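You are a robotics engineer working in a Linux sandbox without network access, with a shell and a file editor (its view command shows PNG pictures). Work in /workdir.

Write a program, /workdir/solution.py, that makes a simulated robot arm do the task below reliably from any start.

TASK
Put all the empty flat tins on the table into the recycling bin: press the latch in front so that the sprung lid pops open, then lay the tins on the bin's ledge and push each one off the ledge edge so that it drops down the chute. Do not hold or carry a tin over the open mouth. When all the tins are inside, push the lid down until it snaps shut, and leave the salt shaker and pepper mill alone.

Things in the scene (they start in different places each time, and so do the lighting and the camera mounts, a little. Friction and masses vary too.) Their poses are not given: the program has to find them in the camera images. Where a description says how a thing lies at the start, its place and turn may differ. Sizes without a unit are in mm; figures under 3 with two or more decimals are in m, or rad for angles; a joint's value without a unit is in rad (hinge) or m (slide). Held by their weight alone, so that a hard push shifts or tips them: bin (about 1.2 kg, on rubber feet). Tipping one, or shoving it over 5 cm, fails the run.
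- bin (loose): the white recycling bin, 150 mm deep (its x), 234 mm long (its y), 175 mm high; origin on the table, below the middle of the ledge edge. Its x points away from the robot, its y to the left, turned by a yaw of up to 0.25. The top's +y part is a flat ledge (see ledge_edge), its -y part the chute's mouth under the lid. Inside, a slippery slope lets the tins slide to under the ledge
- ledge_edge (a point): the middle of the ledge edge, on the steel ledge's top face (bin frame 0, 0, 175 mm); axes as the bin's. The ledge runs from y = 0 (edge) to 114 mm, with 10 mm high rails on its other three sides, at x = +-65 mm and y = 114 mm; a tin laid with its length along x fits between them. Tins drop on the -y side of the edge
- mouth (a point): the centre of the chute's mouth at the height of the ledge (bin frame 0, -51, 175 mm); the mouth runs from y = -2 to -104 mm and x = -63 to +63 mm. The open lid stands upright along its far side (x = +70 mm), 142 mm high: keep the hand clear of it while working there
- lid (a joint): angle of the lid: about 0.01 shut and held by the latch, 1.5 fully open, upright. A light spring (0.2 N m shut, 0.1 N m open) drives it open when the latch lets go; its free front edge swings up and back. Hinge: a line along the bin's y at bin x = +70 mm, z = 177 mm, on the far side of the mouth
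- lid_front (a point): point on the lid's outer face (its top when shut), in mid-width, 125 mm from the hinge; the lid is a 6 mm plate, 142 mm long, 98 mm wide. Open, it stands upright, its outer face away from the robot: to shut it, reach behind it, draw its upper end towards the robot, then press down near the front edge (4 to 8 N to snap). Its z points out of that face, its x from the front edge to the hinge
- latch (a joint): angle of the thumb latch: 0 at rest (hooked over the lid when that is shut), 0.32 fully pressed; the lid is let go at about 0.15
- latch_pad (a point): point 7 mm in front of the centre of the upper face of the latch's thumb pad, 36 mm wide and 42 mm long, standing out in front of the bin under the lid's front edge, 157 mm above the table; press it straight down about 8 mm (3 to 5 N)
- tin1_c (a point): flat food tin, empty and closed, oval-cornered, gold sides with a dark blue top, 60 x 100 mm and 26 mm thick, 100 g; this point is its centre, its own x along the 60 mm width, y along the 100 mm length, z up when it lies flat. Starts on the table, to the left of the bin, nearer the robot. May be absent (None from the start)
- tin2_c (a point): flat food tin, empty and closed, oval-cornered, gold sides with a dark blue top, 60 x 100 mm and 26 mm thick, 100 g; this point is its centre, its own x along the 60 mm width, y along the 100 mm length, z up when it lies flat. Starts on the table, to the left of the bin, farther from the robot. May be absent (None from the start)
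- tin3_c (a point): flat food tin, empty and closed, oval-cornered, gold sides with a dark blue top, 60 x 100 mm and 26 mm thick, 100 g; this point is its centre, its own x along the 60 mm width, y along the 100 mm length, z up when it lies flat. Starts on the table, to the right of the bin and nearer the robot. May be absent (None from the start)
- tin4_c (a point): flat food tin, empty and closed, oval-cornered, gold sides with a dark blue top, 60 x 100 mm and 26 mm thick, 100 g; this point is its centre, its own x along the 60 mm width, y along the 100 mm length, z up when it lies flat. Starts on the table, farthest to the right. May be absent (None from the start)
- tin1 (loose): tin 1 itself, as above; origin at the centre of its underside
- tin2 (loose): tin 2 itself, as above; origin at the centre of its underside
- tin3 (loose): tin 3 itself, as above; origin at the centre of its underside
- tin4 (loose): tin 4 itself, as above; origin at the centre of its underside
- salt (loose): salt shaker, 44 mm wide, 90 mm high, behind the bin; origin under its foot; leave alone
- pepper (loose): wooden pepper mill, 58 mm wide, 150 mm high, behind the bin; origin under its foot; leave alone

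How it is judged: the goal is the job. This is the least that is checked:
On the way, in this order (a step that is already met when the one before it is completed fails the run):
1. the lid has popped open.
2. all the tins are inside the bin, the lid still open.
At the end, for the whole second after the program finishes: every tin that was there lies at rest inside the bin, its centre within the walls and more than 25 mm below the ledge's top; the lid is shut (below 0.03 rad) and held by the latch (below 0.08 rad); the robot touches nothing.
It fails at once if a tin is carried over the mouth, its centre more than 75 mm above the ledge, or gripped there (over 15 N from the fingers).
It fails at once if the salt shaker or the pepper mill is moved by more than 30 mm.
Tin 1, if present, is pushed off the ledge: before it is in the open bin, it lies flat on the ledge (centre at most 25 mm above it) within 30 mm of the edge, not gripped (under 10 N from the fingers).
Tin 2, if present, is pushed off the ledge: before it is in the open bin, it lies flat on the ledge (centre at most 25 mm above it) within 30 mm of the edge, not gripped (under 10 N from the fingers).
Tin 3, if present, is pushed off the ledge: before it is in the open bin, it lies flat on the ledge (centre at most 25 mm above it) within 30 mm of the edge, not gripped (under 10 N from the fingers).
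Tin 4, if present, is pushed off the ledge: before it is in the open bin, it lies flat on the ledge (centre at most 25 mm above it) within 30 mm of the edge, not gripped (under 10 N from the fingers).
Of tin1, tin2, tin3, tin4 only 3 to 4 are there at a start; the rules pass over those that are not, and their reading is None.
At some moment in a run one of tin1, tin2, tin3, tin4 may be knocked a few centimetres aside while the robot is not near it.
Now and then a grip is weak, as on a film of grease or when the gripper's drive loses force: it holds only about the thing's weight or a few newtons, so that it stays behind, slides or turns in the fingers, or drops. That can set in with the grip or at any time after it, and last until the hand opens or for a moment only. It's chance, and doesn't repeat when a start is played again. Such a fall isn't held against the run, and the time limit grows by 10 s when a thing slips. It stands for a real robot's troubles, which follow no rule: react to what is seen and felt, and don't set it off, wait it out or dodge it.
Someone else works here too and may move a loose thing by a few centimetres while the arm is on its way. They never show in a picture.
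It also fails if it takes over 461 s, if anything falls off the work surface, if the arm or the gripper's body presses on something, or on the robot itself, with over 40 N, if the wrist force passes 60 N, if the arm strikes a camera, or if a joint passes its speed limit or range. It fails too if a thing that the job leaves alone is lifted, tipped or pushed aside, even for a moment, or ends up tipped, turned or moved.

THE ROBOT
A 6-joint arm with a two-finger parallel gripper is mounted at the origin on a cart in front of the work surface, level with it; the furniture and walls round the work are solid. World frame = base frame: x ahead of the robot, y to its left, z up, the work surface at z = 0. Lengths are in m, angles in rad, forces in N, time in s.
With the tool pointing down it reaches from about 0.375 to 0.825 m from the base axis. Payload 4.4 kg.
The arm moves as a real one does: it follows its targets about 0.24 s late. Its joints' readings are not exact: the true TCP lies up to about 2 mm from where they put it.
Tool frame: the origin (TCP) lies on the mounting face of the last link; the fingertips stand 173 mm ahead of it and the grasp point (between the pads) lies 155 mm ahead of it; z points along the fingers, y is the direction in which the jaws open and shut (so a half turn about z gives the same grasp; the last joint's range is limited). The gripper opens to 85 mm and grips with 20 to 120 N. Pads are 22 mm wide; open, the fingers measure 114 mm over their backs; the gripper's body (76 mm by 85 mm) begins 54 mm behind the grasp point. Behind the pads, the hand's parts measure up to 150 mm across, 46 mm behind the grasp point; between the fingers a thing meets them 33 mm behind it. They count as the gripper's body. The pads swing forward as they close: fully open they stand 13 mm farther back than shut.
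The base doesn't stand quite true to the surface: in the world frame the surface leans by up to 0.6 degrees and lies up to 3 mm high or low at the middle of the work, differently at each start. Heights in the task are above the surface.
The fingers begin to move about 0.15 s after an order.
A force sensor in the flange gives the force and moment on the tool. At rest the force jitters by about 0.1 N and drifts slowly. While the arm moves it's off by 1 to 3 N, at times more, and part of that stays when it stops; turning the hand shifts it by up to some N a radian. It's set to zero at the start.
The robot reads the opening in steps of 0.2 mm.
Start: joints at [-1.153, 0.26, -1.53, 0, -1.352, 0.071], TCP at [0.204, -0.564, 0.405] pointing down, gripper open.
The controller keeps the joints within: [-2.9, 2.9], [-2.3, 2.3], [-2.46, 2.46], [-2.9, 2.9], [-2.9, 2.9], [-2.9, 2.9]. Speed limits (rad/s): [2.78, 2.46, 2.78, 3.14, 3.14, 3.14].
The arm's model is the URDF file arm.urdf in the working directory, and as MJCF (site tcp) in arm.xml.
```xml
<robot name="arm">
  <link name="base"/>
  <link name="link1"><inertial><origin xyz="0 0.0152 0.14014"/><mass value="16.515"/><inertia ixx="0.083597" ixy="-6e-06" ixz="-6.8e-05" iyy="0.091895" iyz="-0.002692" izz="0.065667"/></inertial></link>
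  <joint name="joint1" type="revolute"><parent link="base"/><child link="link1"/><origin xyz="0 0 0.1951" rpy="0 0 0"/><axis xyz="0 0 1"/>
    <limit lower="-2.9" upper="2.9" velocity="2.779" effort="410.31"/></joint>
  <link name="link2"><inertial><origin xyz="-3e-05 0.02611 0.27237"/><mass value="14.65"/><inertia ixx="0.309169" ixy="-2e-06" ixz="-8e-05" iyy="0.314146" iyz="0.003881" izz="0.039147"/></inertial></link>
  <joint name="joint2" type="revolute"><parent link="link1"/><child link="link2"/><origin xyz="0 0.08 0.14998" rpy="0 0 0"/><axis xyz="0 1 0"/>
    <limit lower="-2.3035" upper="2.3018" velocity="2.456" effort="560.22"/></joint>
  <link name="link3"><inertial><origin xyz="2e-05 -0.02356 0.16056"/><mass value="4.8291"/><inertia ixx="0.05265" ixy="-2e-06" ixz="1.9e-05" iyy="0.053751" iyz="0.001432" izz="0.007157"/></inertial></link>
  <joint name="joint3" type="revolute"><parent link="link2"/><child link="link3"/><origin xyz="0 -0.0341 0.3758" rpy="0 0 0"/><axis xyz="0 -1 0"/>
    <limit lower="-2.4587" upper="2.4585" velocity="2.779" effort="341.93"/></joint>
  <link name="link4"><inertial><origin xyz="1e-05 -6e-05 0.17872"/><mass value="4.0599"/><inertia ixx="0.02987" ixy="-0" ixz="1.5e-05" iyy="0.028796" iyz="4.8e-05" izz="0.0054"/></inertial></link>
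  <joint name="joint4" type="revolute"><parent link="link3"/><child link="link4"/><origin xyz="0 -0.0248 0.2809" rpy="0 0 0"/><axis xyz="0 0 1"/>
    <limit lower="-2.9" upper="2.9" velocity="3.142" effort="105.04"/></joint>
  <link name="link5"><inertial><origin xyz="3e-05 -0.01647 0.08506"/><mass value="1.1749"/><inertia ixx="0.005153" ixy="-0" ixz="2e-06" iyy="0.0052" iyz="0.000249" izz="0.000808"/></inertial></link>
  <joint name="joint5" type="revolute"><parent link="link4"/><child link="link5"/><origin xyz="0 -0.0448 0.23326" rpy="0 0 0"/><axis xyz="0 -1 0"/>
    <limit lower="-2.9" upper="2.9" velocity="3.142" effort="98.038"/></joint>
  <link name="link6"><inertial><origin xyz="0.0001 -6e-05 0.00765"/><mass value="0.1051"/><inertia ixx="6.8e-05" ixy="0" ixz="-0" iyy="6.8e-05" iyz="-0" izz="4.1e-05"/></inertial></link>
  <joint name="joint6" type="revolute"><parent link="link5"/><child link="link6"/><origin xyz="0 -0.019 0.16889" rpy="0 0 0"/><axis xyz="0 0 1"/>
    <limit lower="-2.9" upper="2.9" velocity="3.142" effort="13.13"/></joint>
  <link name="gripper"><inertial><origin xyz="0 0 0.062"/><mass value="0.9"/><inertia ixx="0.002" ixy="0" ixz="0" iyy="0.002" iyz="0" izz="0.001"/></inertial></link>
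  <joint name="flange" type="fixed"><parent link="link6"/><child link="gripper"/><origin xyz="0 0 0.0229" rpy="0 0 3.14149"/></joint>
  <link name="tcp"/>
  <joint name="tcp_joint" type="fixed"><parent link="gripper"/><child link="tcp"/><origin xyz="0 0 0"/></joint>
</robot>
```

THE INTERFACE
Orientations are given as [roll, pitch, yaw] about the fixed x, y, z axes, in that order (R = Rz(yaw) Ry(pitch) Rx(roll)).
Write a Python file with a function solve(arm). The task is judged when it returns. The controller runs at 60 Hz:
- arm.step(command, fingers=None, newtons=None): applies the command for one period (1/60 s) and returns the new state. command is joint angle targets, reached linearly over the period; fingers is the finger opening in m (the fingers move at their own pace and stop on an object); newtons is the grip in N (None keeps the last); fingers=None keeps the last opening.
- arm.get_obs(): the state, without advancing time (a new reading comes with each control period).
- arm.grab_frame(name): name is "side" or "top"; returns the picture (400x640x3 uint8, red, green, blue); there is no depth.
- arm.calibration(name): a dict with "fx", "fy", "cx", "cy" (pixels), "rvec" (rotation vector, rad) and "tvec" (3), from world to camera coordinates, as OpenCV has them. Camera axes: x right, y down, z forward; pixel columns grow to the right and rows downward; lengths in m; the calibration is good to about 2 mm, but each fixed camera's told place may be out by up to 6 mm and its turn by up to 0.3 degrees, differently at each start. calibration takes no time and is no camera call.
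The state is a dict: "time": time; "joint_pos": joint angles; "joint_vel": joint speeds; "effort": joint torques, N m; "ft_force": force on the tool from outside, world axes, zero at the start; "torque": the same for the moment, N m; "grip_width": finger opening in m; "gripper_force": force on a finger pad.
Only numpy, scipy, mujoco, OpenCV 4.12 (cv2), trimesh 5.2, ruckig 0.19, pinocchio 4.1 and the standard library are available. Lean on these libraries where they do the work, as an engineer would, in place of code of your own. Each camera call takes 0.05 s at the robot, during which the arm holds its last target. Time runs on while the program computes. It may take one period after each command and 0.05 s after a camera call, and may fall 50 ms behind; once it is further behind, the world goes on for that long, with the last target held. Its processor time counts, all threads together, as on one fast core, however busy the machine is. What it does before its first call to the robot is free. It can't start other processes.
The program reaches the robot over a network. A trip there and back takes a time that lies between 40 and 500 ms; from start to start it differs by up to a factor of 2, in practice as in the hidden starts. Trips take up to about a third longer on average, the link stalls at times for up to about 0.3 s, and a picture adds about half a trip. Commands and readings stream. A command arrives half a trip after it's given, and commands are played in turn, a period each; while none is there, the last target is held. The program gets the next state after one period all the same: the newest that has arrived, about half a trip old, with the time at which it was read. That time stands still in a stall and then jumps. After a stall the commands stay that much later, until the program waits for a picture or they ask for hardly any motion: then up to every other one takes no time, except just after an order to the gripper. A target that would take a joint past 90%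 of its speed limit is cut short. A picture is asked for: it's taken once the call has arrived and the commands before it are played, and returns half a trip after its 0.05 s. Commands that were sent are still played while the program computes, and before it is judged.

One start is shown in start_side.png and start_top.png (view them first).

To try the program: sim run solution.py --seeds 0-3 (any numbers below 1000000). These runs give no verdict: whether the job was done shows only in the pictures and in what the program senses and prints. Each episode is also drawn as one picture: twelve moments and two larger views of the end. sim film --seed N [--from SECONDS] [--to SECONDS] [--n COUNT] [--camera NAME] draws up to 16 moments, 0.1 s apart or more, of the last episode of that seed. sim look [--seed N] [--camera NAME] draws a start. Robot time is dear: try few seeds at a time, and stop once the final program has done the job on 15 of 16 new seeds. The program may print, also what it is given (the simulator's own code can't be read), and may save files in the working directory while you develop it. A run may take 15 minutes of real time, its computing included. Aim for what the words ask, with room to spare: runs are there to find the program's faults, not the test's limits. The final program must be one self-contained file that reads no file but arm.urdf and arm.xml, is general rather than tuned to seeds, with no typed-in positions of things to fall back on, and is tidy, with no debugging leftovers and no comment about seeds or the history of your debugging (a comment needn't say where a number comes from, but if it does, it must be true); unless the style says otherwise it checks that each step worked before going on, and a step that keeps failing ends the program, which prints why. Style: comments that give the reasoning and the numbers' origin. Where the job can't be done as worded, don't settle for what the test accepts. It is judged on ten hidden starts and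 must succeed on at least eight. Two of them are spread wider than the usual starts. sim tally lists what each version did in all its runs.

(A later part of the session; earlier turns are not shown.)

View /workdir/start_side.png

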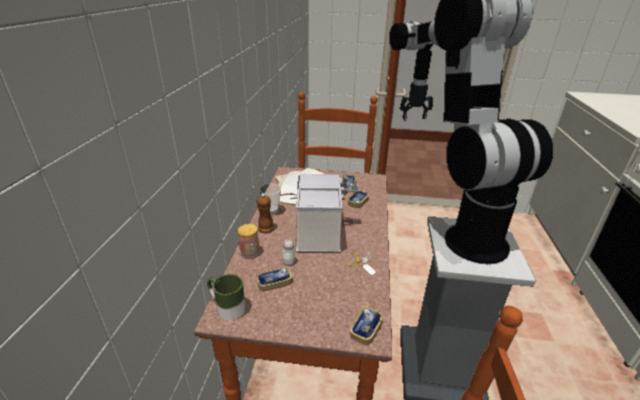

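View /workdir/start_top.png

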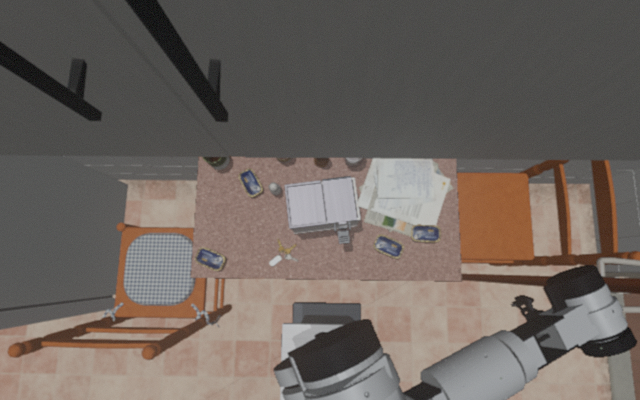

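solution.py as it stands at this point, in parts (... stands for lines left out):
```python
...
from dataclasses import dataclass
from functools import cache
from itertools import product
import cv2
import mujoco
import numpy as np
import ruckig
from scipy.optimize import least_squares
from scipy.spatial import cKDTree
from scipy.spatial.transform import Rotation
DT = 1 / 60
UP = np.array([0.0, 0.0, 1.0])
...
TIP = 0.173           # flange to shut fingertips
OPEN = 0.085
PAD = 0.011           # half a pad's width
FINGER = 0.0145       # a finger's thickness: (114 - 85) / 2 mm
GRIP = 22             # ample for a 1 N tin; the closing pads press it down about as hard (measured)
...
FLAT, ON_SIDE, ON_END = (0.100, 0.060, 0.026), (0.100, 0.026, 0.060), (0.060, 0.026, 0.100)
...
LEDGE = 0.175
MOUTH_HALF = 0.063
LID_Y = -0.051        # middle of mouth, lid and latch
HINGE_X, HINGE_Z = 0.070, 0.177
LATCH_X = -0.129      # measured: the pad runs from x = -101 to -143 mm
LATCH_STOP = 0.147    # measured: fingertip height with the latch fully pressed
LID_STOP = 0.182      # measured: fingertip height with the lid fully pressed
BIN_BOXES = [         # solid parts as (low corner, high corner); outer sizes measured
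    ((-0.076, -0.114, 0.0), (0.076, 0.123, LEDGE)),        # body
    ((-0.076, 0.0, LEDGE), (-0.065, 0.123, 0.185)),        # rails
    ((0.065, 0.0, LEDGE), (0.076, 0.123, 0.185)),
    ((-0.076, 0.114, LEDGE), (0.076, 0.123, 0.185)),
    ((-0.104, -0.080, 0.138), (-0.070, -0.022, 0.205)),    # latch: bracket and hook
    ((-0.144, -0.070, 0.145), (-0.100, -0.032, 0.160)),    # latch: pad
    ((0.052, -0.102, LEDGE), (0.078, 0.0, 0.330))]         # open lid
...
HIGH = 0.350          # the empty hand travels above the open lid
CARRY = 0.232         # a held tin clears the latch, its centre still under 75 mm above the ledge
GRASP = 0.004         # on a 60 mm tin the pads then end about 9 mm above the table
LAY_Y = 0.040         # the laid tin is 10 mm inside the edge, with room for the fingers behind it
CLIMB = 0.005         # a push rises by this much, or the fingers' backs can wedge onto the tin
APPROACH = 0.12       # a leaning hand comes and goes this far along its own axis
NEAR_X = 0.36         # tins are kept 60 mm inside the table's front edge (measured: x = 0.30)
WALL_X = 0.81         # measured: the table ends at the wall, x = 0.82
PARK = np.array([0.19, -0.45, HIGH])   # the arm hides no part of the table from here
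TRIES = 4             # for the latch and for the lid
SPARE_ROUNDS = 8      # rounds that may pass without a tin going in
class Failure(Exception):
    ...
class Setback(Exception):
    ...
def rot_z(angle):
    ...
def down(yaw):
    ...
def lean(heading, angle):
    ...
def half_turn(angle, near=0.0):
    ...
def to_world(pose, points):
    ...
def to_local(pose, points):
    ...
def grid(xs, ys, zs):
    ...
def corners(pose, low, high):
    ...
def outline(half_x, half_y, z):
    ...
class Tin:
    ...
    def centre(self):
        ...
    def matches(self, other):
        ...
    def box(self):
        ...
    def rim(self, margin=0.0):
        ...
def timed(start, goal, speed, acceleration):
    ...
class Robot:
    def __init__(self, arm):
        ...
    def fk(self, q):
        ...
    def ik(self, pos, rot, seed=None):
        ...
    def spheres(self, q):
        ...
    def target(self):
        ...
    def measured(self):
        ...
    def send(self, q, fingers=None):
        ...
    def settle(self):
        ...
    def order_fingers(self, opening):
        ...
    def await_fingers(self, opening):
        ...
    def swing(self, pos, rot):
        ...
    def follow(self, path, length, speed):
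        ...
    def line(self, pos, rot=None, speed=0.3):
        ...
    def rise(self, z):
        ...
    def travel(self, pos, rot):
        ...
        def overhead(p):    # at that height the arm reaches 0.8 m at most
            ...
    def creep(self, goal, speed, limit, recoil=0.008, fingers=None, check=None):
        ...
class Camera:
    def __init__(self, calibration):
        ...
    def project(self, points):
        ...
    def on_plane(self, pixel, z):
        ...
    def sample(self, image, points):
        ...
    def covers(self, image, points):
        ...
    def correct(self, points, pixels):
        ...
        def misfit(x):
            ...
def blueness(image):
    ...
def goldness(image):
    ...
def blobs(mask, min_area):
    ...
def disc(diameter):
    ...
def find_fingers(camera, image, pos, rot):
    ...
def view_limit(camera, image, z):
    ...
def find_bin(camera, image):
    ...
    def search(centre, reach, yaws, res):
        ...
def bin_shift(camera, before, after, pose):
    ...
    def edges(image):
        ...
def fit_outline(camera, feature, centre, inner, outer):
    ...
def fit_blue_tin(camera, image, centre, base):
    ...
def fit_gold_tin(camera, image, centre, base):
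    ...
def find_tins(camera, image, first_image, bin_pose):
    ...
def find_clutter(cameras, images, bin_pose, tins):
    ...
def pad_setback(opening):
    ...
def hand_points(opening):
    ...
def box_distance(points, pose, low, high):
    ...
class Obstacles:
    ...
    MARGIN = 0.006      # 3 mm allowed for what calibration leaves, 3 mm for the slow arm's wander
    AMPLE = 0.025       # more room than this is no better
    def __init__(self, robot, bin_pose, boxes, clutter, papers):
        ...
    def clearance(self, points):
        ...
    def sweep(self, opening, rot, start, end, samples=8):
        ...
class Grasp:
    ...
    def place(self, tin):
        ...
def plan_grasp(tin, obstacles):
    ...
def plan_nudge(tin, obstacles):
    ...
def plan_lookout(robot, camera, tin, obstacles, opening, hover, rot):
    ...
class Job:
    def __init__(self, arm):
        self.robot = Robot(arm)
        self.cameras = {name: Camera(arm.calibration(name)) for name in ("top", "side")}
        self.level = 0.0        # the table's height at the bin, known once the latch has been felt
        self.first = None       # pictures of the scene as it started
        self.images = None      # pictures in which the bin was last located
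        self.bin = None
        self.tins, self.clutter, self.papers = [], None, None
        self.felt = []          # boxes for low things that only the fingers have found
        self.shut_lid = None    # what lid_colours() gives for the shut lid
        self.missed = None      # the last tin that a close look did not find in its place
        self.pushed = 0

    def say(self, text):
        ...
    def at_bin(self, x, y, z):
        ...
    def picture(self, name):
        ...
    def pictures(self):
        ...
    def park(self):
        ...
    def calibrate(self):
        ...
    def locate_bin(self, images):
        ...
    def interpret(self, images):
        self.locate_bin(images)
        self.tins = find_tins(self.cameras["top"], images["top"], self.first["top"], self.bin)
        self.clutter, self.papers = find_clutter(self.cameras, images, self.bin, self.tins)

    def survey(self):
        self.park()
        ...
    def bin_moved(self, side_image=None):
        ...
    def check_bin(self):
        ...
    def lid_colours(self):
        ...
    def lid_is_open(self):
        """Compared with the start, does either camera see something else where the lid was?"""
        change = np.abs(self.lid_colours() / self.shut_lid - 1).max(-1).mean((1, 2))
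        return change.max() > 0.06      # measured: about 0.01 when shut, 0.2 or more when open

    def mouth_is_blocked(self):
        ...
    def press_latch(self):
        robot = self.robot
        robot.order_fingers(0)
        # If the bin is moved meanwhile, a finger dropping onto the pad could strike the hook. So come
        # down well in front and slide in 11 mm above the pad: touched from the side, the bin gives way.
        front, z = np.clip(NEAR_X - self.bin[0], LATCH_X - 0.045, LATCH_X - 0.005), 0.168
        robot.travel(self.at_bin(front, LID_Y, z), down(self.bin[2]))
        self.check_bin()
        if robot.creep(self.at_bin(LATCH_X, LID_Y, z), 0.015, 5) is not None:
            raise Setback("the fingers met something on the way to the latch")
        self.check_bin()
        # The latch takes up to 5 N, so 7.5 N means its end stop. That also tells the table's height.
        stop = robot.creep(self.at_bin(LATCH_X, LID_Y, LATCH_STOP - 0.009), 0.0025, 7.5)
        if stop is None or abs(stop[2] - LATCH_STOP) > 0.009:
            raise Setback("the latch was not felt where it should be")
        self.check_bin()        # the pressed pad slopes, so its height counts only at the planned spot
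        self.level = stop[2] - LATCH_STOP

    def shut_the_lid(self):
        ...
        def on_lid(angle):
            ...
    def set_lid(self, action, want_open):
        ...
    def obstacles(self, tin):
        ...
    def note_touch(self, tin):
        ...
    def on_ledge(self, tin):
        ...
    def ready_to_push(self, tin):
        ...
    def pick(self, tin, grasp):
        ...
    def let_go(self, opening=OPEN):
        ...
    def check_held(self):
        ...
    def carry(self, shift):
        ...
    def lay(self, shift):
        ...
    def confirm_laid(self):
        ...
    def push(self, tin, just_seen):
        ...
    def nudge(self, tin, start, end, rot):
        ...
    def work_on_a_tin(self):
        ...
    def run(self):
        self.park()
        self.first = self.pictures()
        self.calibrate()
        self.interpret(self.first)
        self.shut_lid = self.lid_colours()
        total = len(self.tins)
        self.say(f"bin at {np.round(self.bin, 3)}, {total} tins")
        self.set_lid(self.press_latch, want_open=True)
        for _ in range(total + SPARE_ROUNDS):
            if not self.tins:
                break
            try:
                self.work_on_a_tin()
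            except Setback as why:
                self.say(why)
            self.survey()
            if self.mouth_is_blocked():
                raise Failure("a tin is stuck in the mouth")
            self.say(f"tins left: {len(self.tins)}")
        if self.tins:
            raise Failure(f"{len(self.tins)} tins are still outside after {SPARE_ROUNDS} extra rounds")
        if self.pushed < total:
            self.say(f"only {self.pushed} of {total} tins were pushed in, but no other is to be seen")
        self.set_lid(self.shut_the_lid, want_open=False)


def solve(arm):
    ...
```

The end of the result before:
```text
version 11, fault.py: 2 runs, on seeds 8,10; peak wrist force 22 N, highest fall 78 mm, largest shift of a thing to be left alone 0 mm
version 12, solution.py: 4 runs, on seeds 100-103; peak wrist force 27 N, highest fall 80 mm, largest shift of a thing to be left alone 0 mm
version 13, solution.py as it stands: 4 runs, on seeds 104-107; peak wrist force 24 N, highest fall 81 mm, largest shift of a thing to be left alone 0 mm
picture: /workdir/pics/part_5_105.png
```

```bash
cd /workdir && sim run solution.py --seeds 108-111 2>&1 | tee f3.txt
```

```text
seed 108: ran (303.3 s, 4.43 s of it while the program computed)
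  peaks (forces smoothed over 0.04 s; joint_speed as a share of its limit): {'wrist_N': 25.36, 'joint_speed': 0.59}; upsets: ['tin2 knocked at 54.0 s', 'tin1 was moved 27 mm at 157.0 s']
  printed:
      15.1 s  top camera: fingers seen 3 times
      15.1 s  side camera: fingers seen 2 times
      18.4 s  bin at [ 0.599  0.052 -0.072], 4 tins
      42.2 s  the lid is open
      99.2 s  tins left: 3
     152.3 s  tins left: 2
     158.3 s  the tin was moved
     164.7 s  tins left: 2
     220.8 s  tins left: 1
     276.1 s  tins left: 0
     300.7 s  the lid is shut
     300.7 s  done
seed 109: ran (319.4 s, 4.61 s of it while the program computed)
  peaks (forces smoothed over 0.04 s; joint_speed as a share of its limit): {'wrist_N': 23.75, 'joint_speed': 0.43}
  printed:
      15.6 s  top camera: fingers seen 3 times
      15.6 s  side camera: fingers seen 2 times
      18.9 s  bin at [ 0.58   0.015 -0.08 ], 4 tins
      46.4 s  the lid is open
     103.4 s  tins left: 3
     155.9 s  tins left: 2
     211.7 s  tins left: 1
     231.5 s  the tin slipped from the fingers
     235.7 s  tins left: 1
     290.0 s  tins left: 0
     316.9 s  the lid is shut
     316.9 s  done
seed 110: ran (311.37 s, 5.08 s of it while the program computed)
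  peaks (forces smoothed over 0.04 s; joint_speed as a share of its limit): {'wrist_N': 22.43, 'joint_speed': 0.47}; upsets: ['tin3 knocked at 48.9 s']
  printed:
      14.6 s  top camera: fingers seen 3 times
      14.6 s  side camera: fingers seen 1 times
      17.9 s  bin at [0.608 0.146 0.008], 4 tins
      42.4 s  the lid is open
      63.1 s  the tin slipped from the fingers
      67.6 s  tins left: 4
     121.1 s  tins left: 3
     176.3 s  tins left: 2
     229.4 s  tins left: 1
     284.8 s  tins left: 0
     308.9 s  the lid is shut
     308.9 s  done
seed 111: ran (318.52 s, 5.02 s of it while the program computed)
  peaks (forces smoothed over 0.04 s; joint_speed as a share of its limit): {'wrist_N': 25.25, 'joint_speed': 0.43}; upsets: ['tin1 knocked at 12.9 s']
  printed:
      14.7 s  top camera: fingers seen 3 times
      14.7 s  side camera: fingers seen 1 times
      17.9 s  bin at [0.56  0.046 0.072], 4 tins
      41.1 s  the lid is open
      96.0 s  tins left: 3
     152.4 s  tins left: 2
     207.6 s  tins left: 1
     207.6 s  no room to grip a tin as it lies: pushing it clear
     237.2 s  tins left: 1
     292.4 s  tins left: 0
     316.1 s  the lid is shut
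     316.1 s  done
seed 108 drawn, picture: /workdir/pics/film_37_108.png
seed 109 drawn, picture: /workdir/pics/film_37_109.png
seed 110 drawn, picture: /workdir/pics/film_37_110.png
seed 111 drawn, picture: /workdir/pics/film_37_111.png
4 run
```

View /workdir/pics/film_37_108.png

View /workdir/pics/film_37_109.png

View /workdir/pics/film_37_110.png

View /workdir/pics/film_37_111.png

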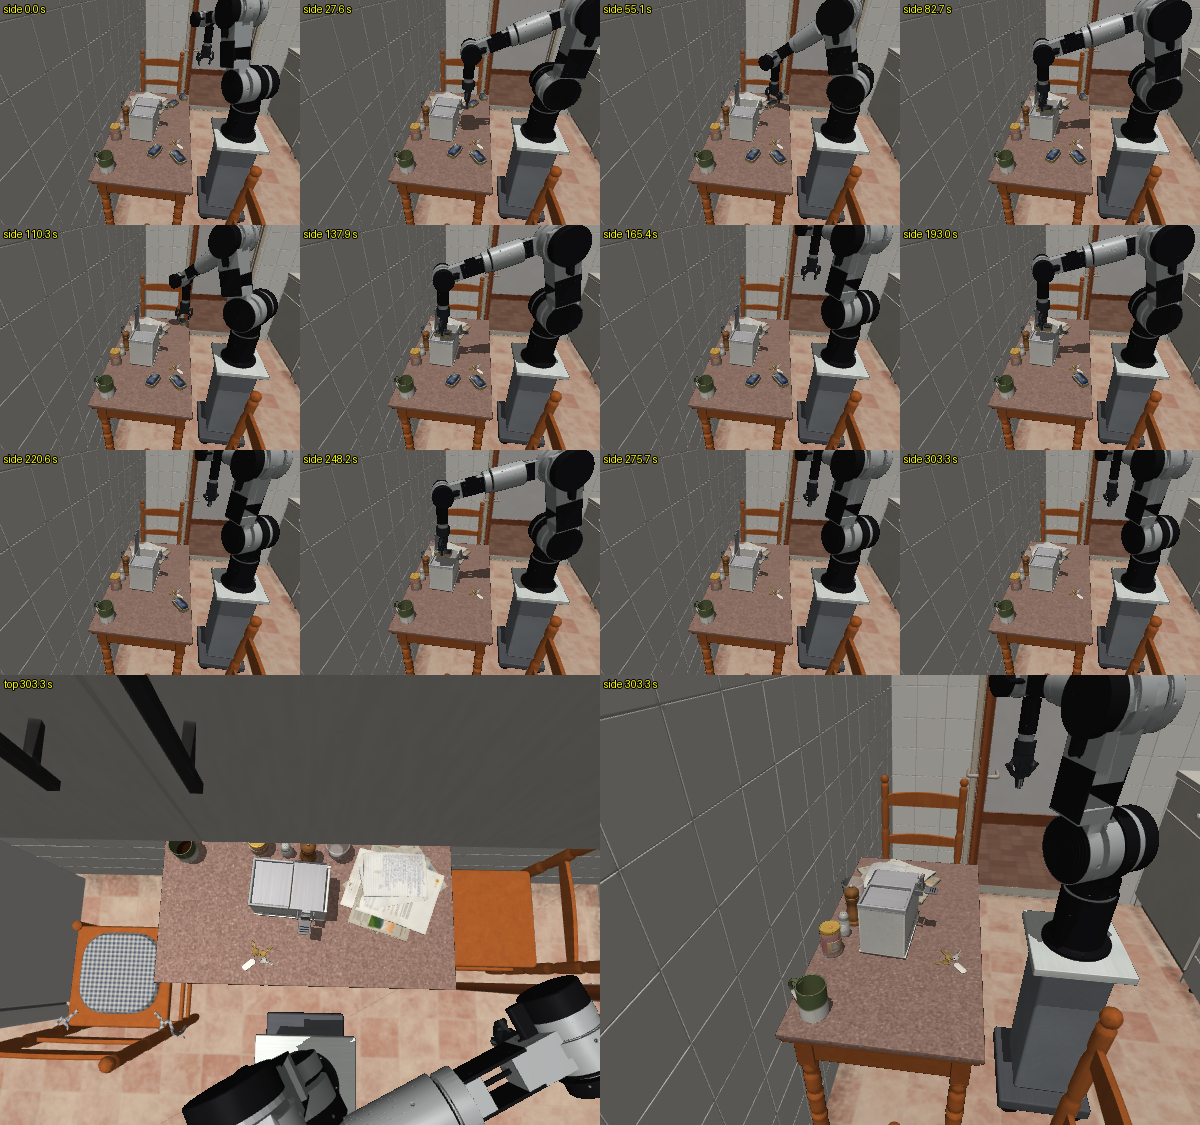

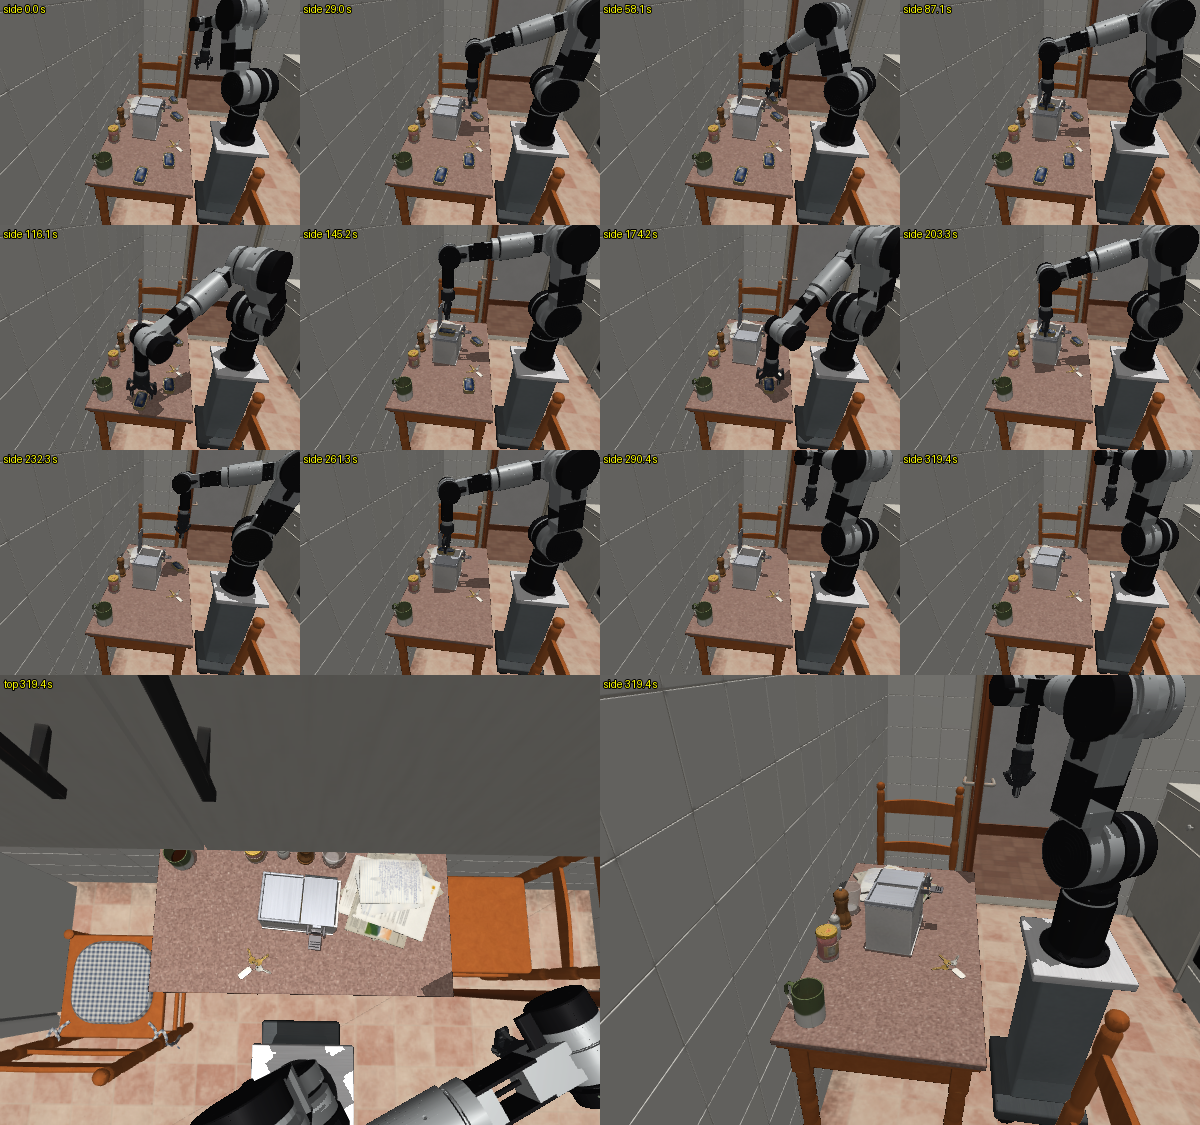

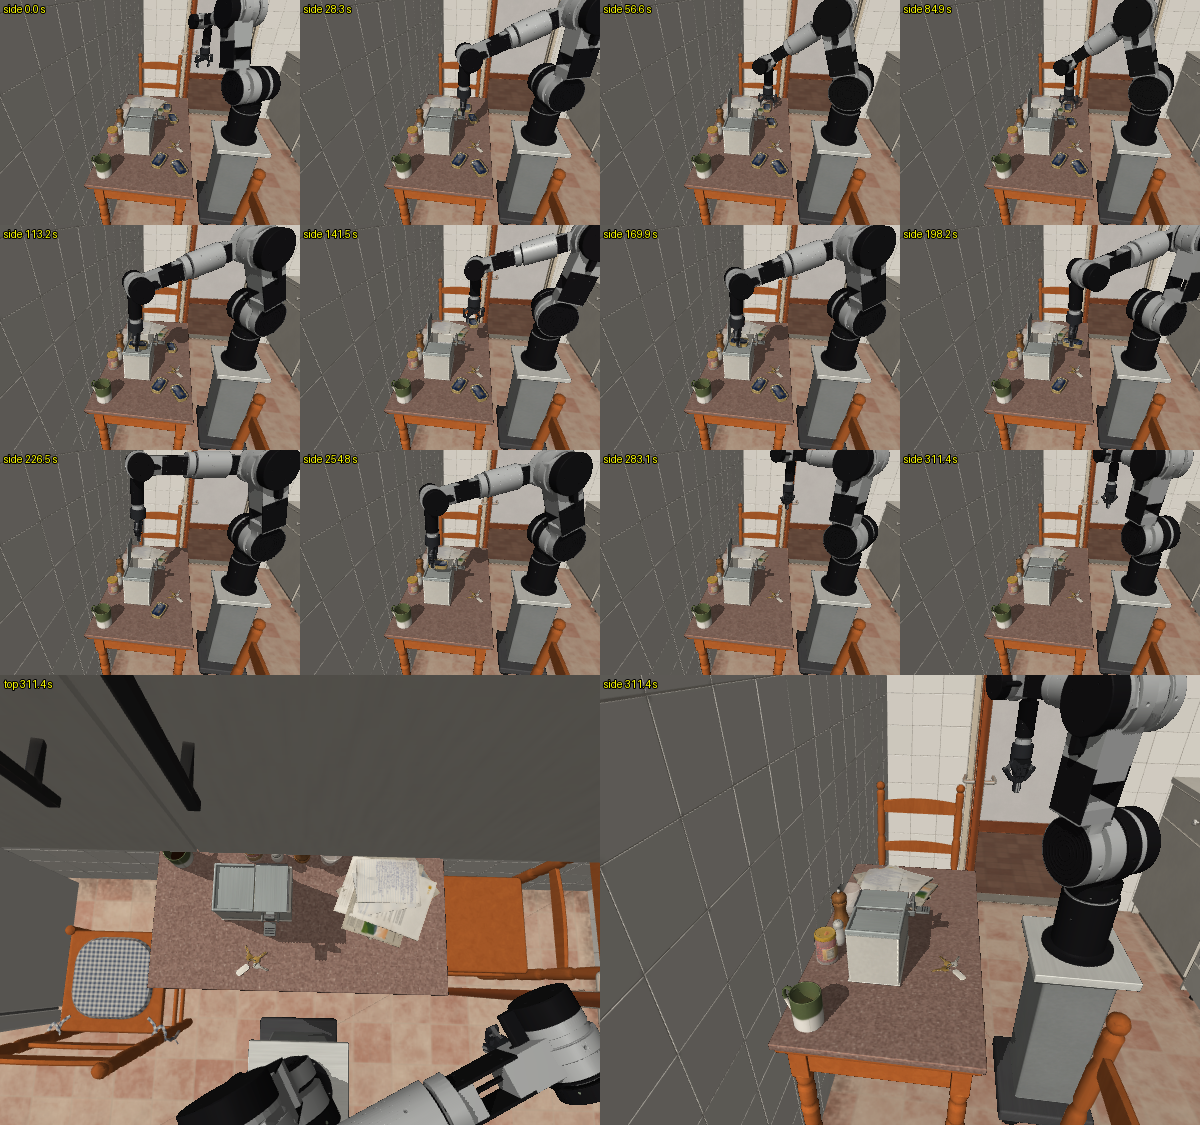

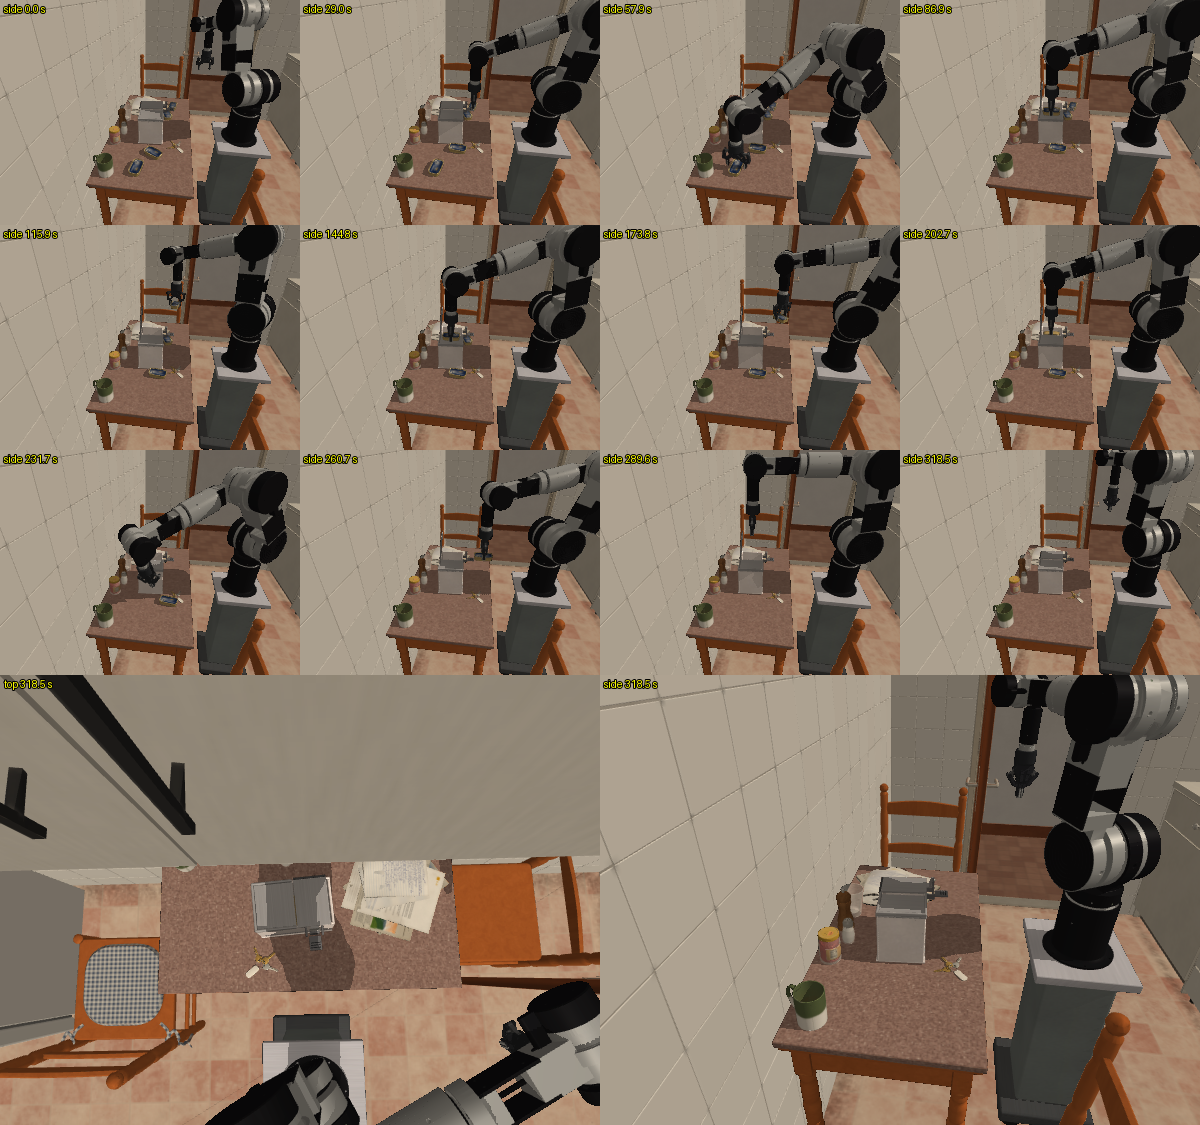

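```bash
cd /workdir && cp solution.py data/solution_v13.py && python - <<'E'
s=open('solution.py').read()
def rep(a,b,n=1):
    global s
    assert s.count(a)==n,(a,s.count(a))
    s=s.replace(a,b)
rep('''        self.missed = None ''','''        self.latch_tried = False
        self.missed = None ''')
rep('''        self.clutter, self.papers = find_clutter(self.cameras, images, self.bin, self.tins)
''','''        self.clutter, self.papers = find_clutter(self.cameras, images, self.bin, self.tins)
        if not self.latch_tried:    # the lid is surely shut, but a moved bin may stand in other light
            self.shut_lid = self.lid_colours()
''')
rep('''        self.shut_lid = self.lid_colours()
        total''','''        total''')
rep('''        # The latch takes up to 5 N''','''        self.latch_tried = True
        # The latch takes up to 5 N''')
rep('"""Compared with the start, does either camera see something else where the lid was?"""','"""Does either camera see something else where the shut lid was?"""')
open('solution.py','w').write(s)
E
diff data/solution_v13.py solution.py; awk 'length>120' solution.py; sim run solution.py --seeds 103,112,113,114 2>&1 | tee f4.txt
```

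```text
737a738
>         self.latch_tried = False
786a788,789
>         if not self.latch_tried:    # the lid is surely shut, but a moved bin may stand in other light
>             self.shut_lid = self.lid_colours()
806c809
<         """Compared with the start, does either camera see something else where the lid was?"""
---
>         """Does either camera see something else where the shut lid was?"""
828a832
>         self.latch_tried = True
1064d1067
<         self.shut_lid = self.lid_colours()
seed 103: ran (254.17 s, 3.46 s of it while the program computed)
  peaks (forces smoothed over 0.04 s; joint_speed as a share of its limit): {'wrist_N': 22.04, 'joint_speed': 0.43}; upsets: ['bin was moved 18 mm at 22.5 s', 'tin3 knocked at 23.4 s']
  printed:
      15.9 s  top camera: fingers seen 3 times
      15.9 s  side camera: fingers seen 2 times
      19.3 s  bin at [0.549 0.042 0.184], 3 tins
      23.1 s  the bin was moved
      56.2 s  the lid is open
     113.6 s  tins left: 2
     169.7 s  tins left: 1
     226.7 s  tins left: 0
     251.7 s  the lid is shut
     251.7 s  done
seed 112: ran (274.37 s, 3.67 s of it while the program computed)
  peaks (forces smoothed over 0.04 s; joint_speed as a share of its limit): {'wrist_N': 23.56, 'joint_speed': 0.54}; upsets: ['tin2 knocked at 53.8 s']
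  printed:
      15.0 s  top camera: fingers seen 3 times
      15.0 s  side camera: fingers seen 2 times
      18.3 s  bin at [ 0.606  0.123 -0.232], 3 tins
      46.2 s  the lid is open
     105.9 s  tins left: 2
     165.1 s  tins left: 1
     185.4 s  the tin slipped from the fingers
     190.2 s  tins left: 1
     247.8 s  tins left: 0
     272.0 s  the lid is shut
     272.0 s  done
seed 113: ran (224.62 s, 2.98 s of it while the program computed)
  peaks (forces smoothed over 0.04 s; joint_speed as a share of its limit): {'wrist_N': 24.16, 'joint_speed': 0.43}
  printed:
      13.6 s  top camera: fingers seen 3 times
      13.6 s  side camera: fingers seen 2 times
      16.7 s  bin at [0.546 0.048 0.056], 3 tins
      38.4 s  the lid is open
      92.3 s  tins left: 2
     146.9 s  tins left: 1
     199.3 s  tins left: 0
     222.5 s  the lid is shut
     222.5 s  done
seed 114: ran (280.56 s, 4.13 s of it while the program computed)
  peaks (forces smoothed over 0.04 s; joint_speed as a share of its limit): {'wrist_N': 23.19, 'joint_speed': 0.43}; upsets: ['tin1 knocked at 8.9 s']
  printed:
      13.5 s  top camera: fingers seen 3 times
      13.5 s  side camera: fingers seen 2 times
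      16.6 s  bin at [0.558 0.111 0.104], 4 tins
      40.6 s  the lid is open
      95.0 s  tins left: 3
     149.1 s  tins left: 2
     202.3 s  tins left: 1
     255.4 s  tins left: 0
     278.4 s  the lid is shut
     278.4 s  done
seed 103 drawn, picture: /workdir/pics/film_41_103.png
seed 112 drawn, picture: /workdir/pics/film_41_112.png
seed 113 drawn, picture: /workdir/pics/film_41_113.png
seed 114 drawn, picture: /workdir/pics/film_41_114.png
4 run
```

View /workdir/pics/film_41_103.png

View /workdir/pics/film_41_112.png

View /workdir/pics/film_41_113.png

View /workdir/pics/film_41_114.png

```bash
cd /workdir && sim film --seed 112 --from 180 --to 186 --n 16 --camera side
```

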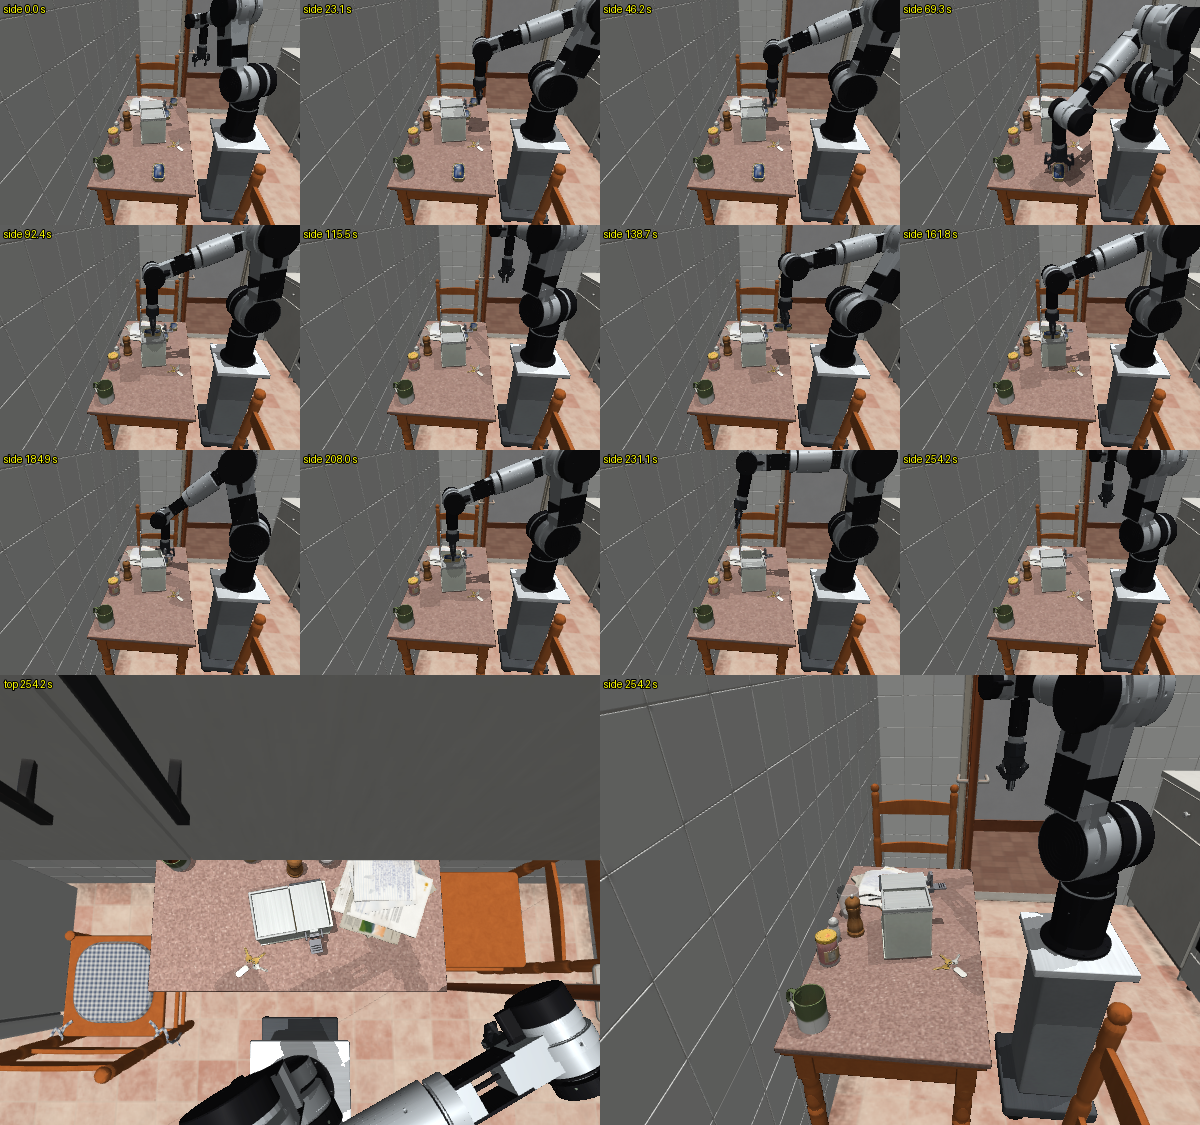

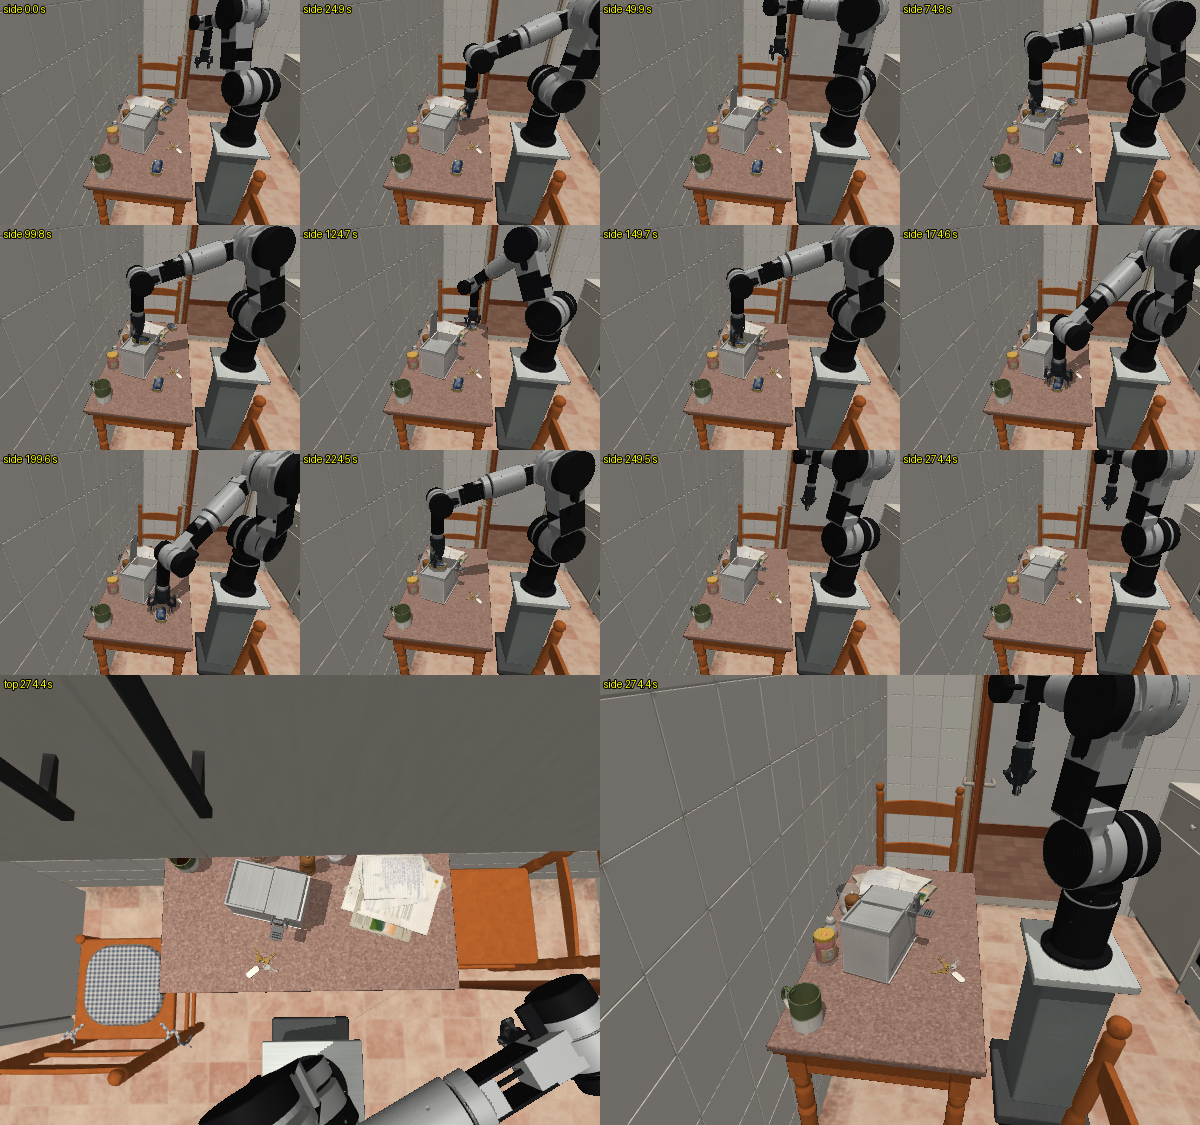

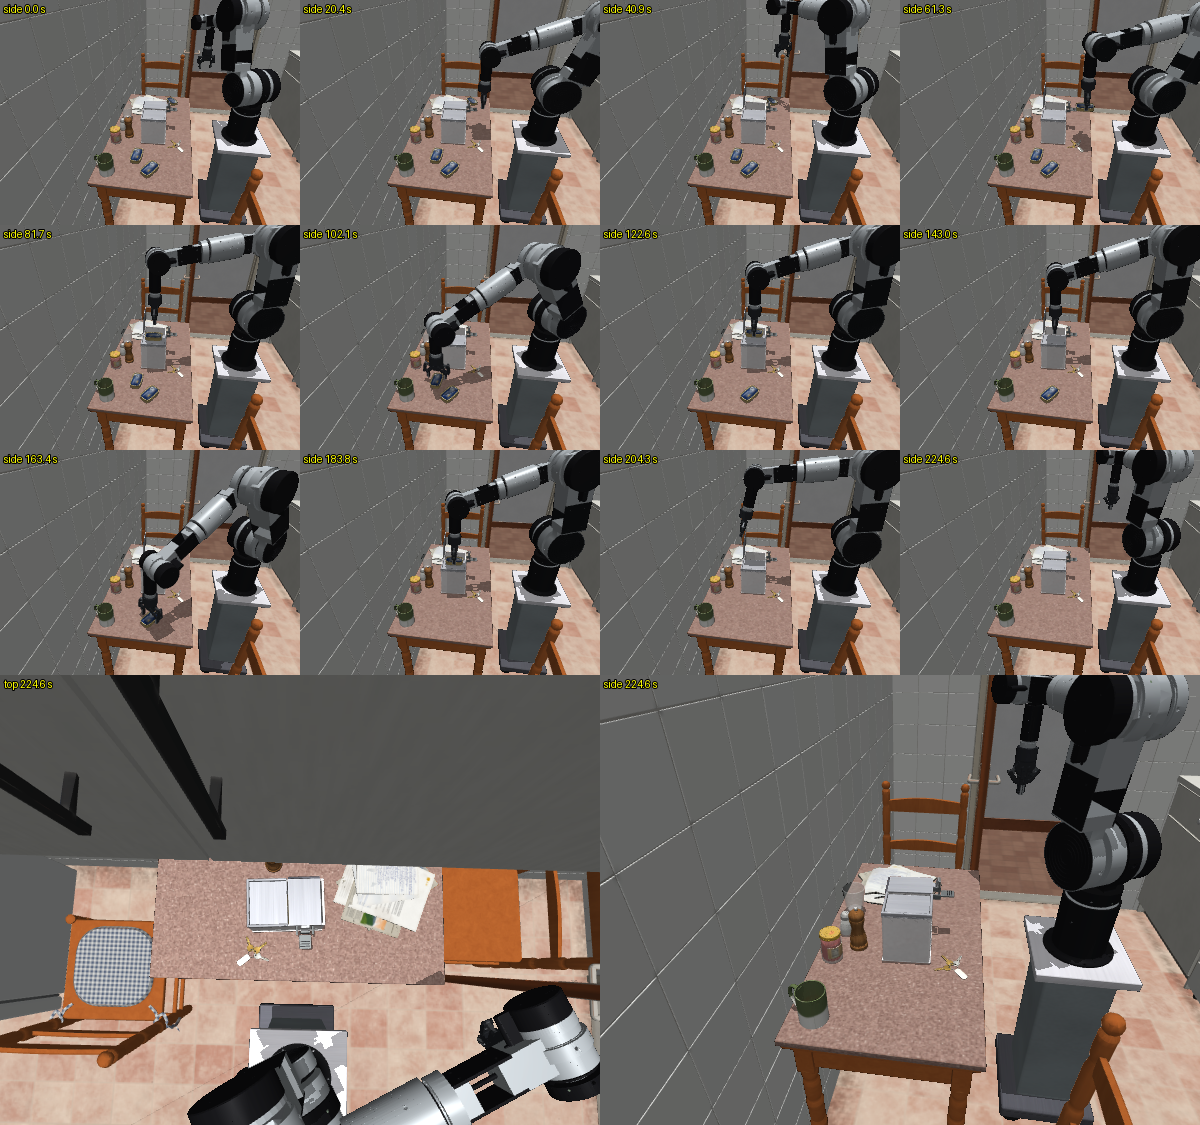

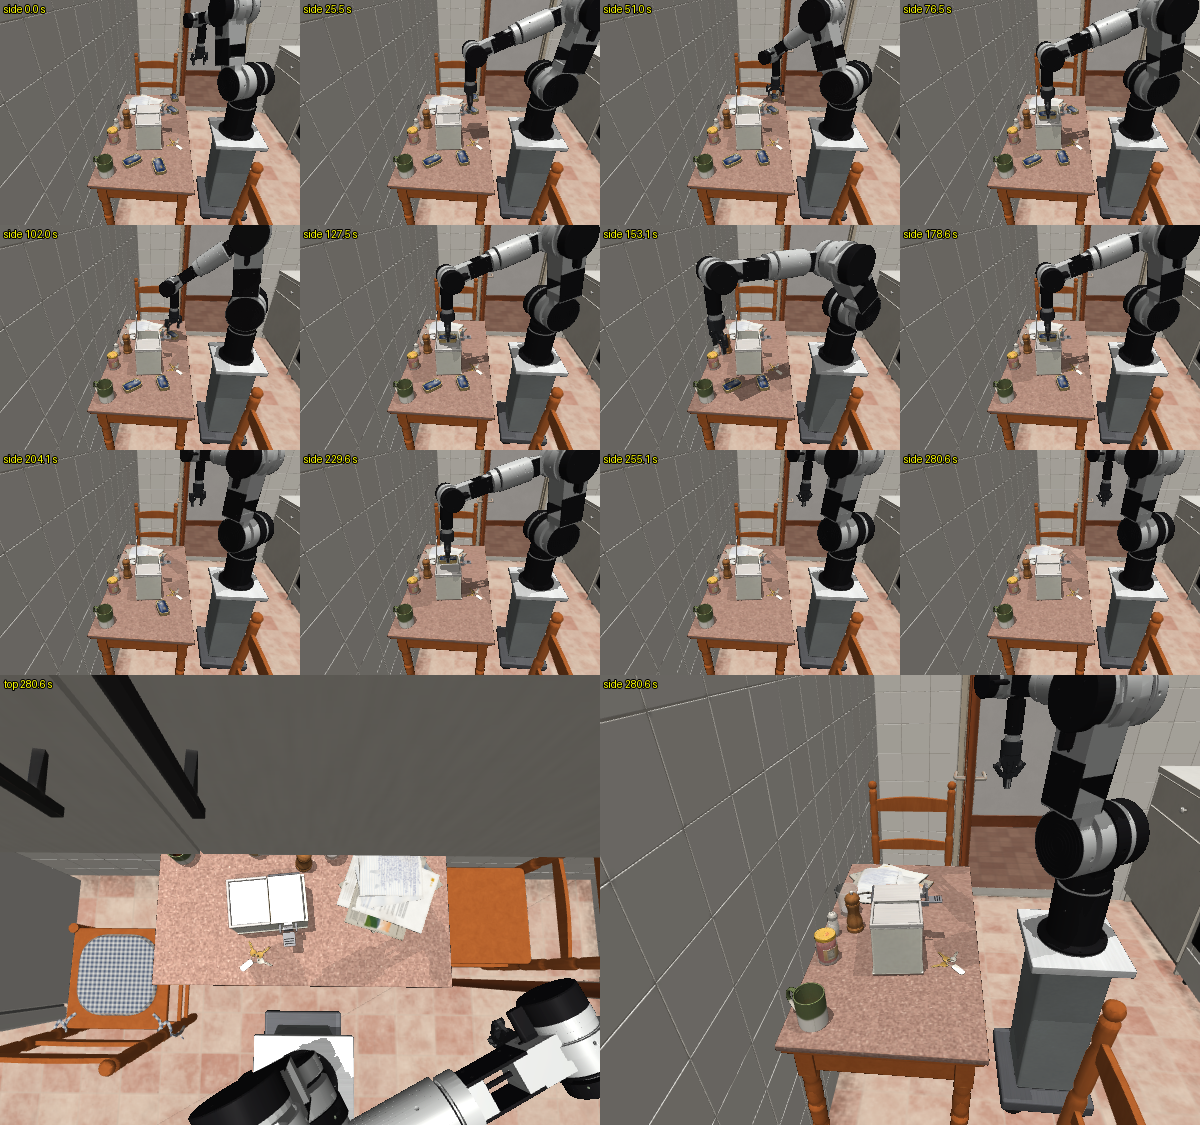

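```text
picture: /workdir/pics/part_6_112.png
```

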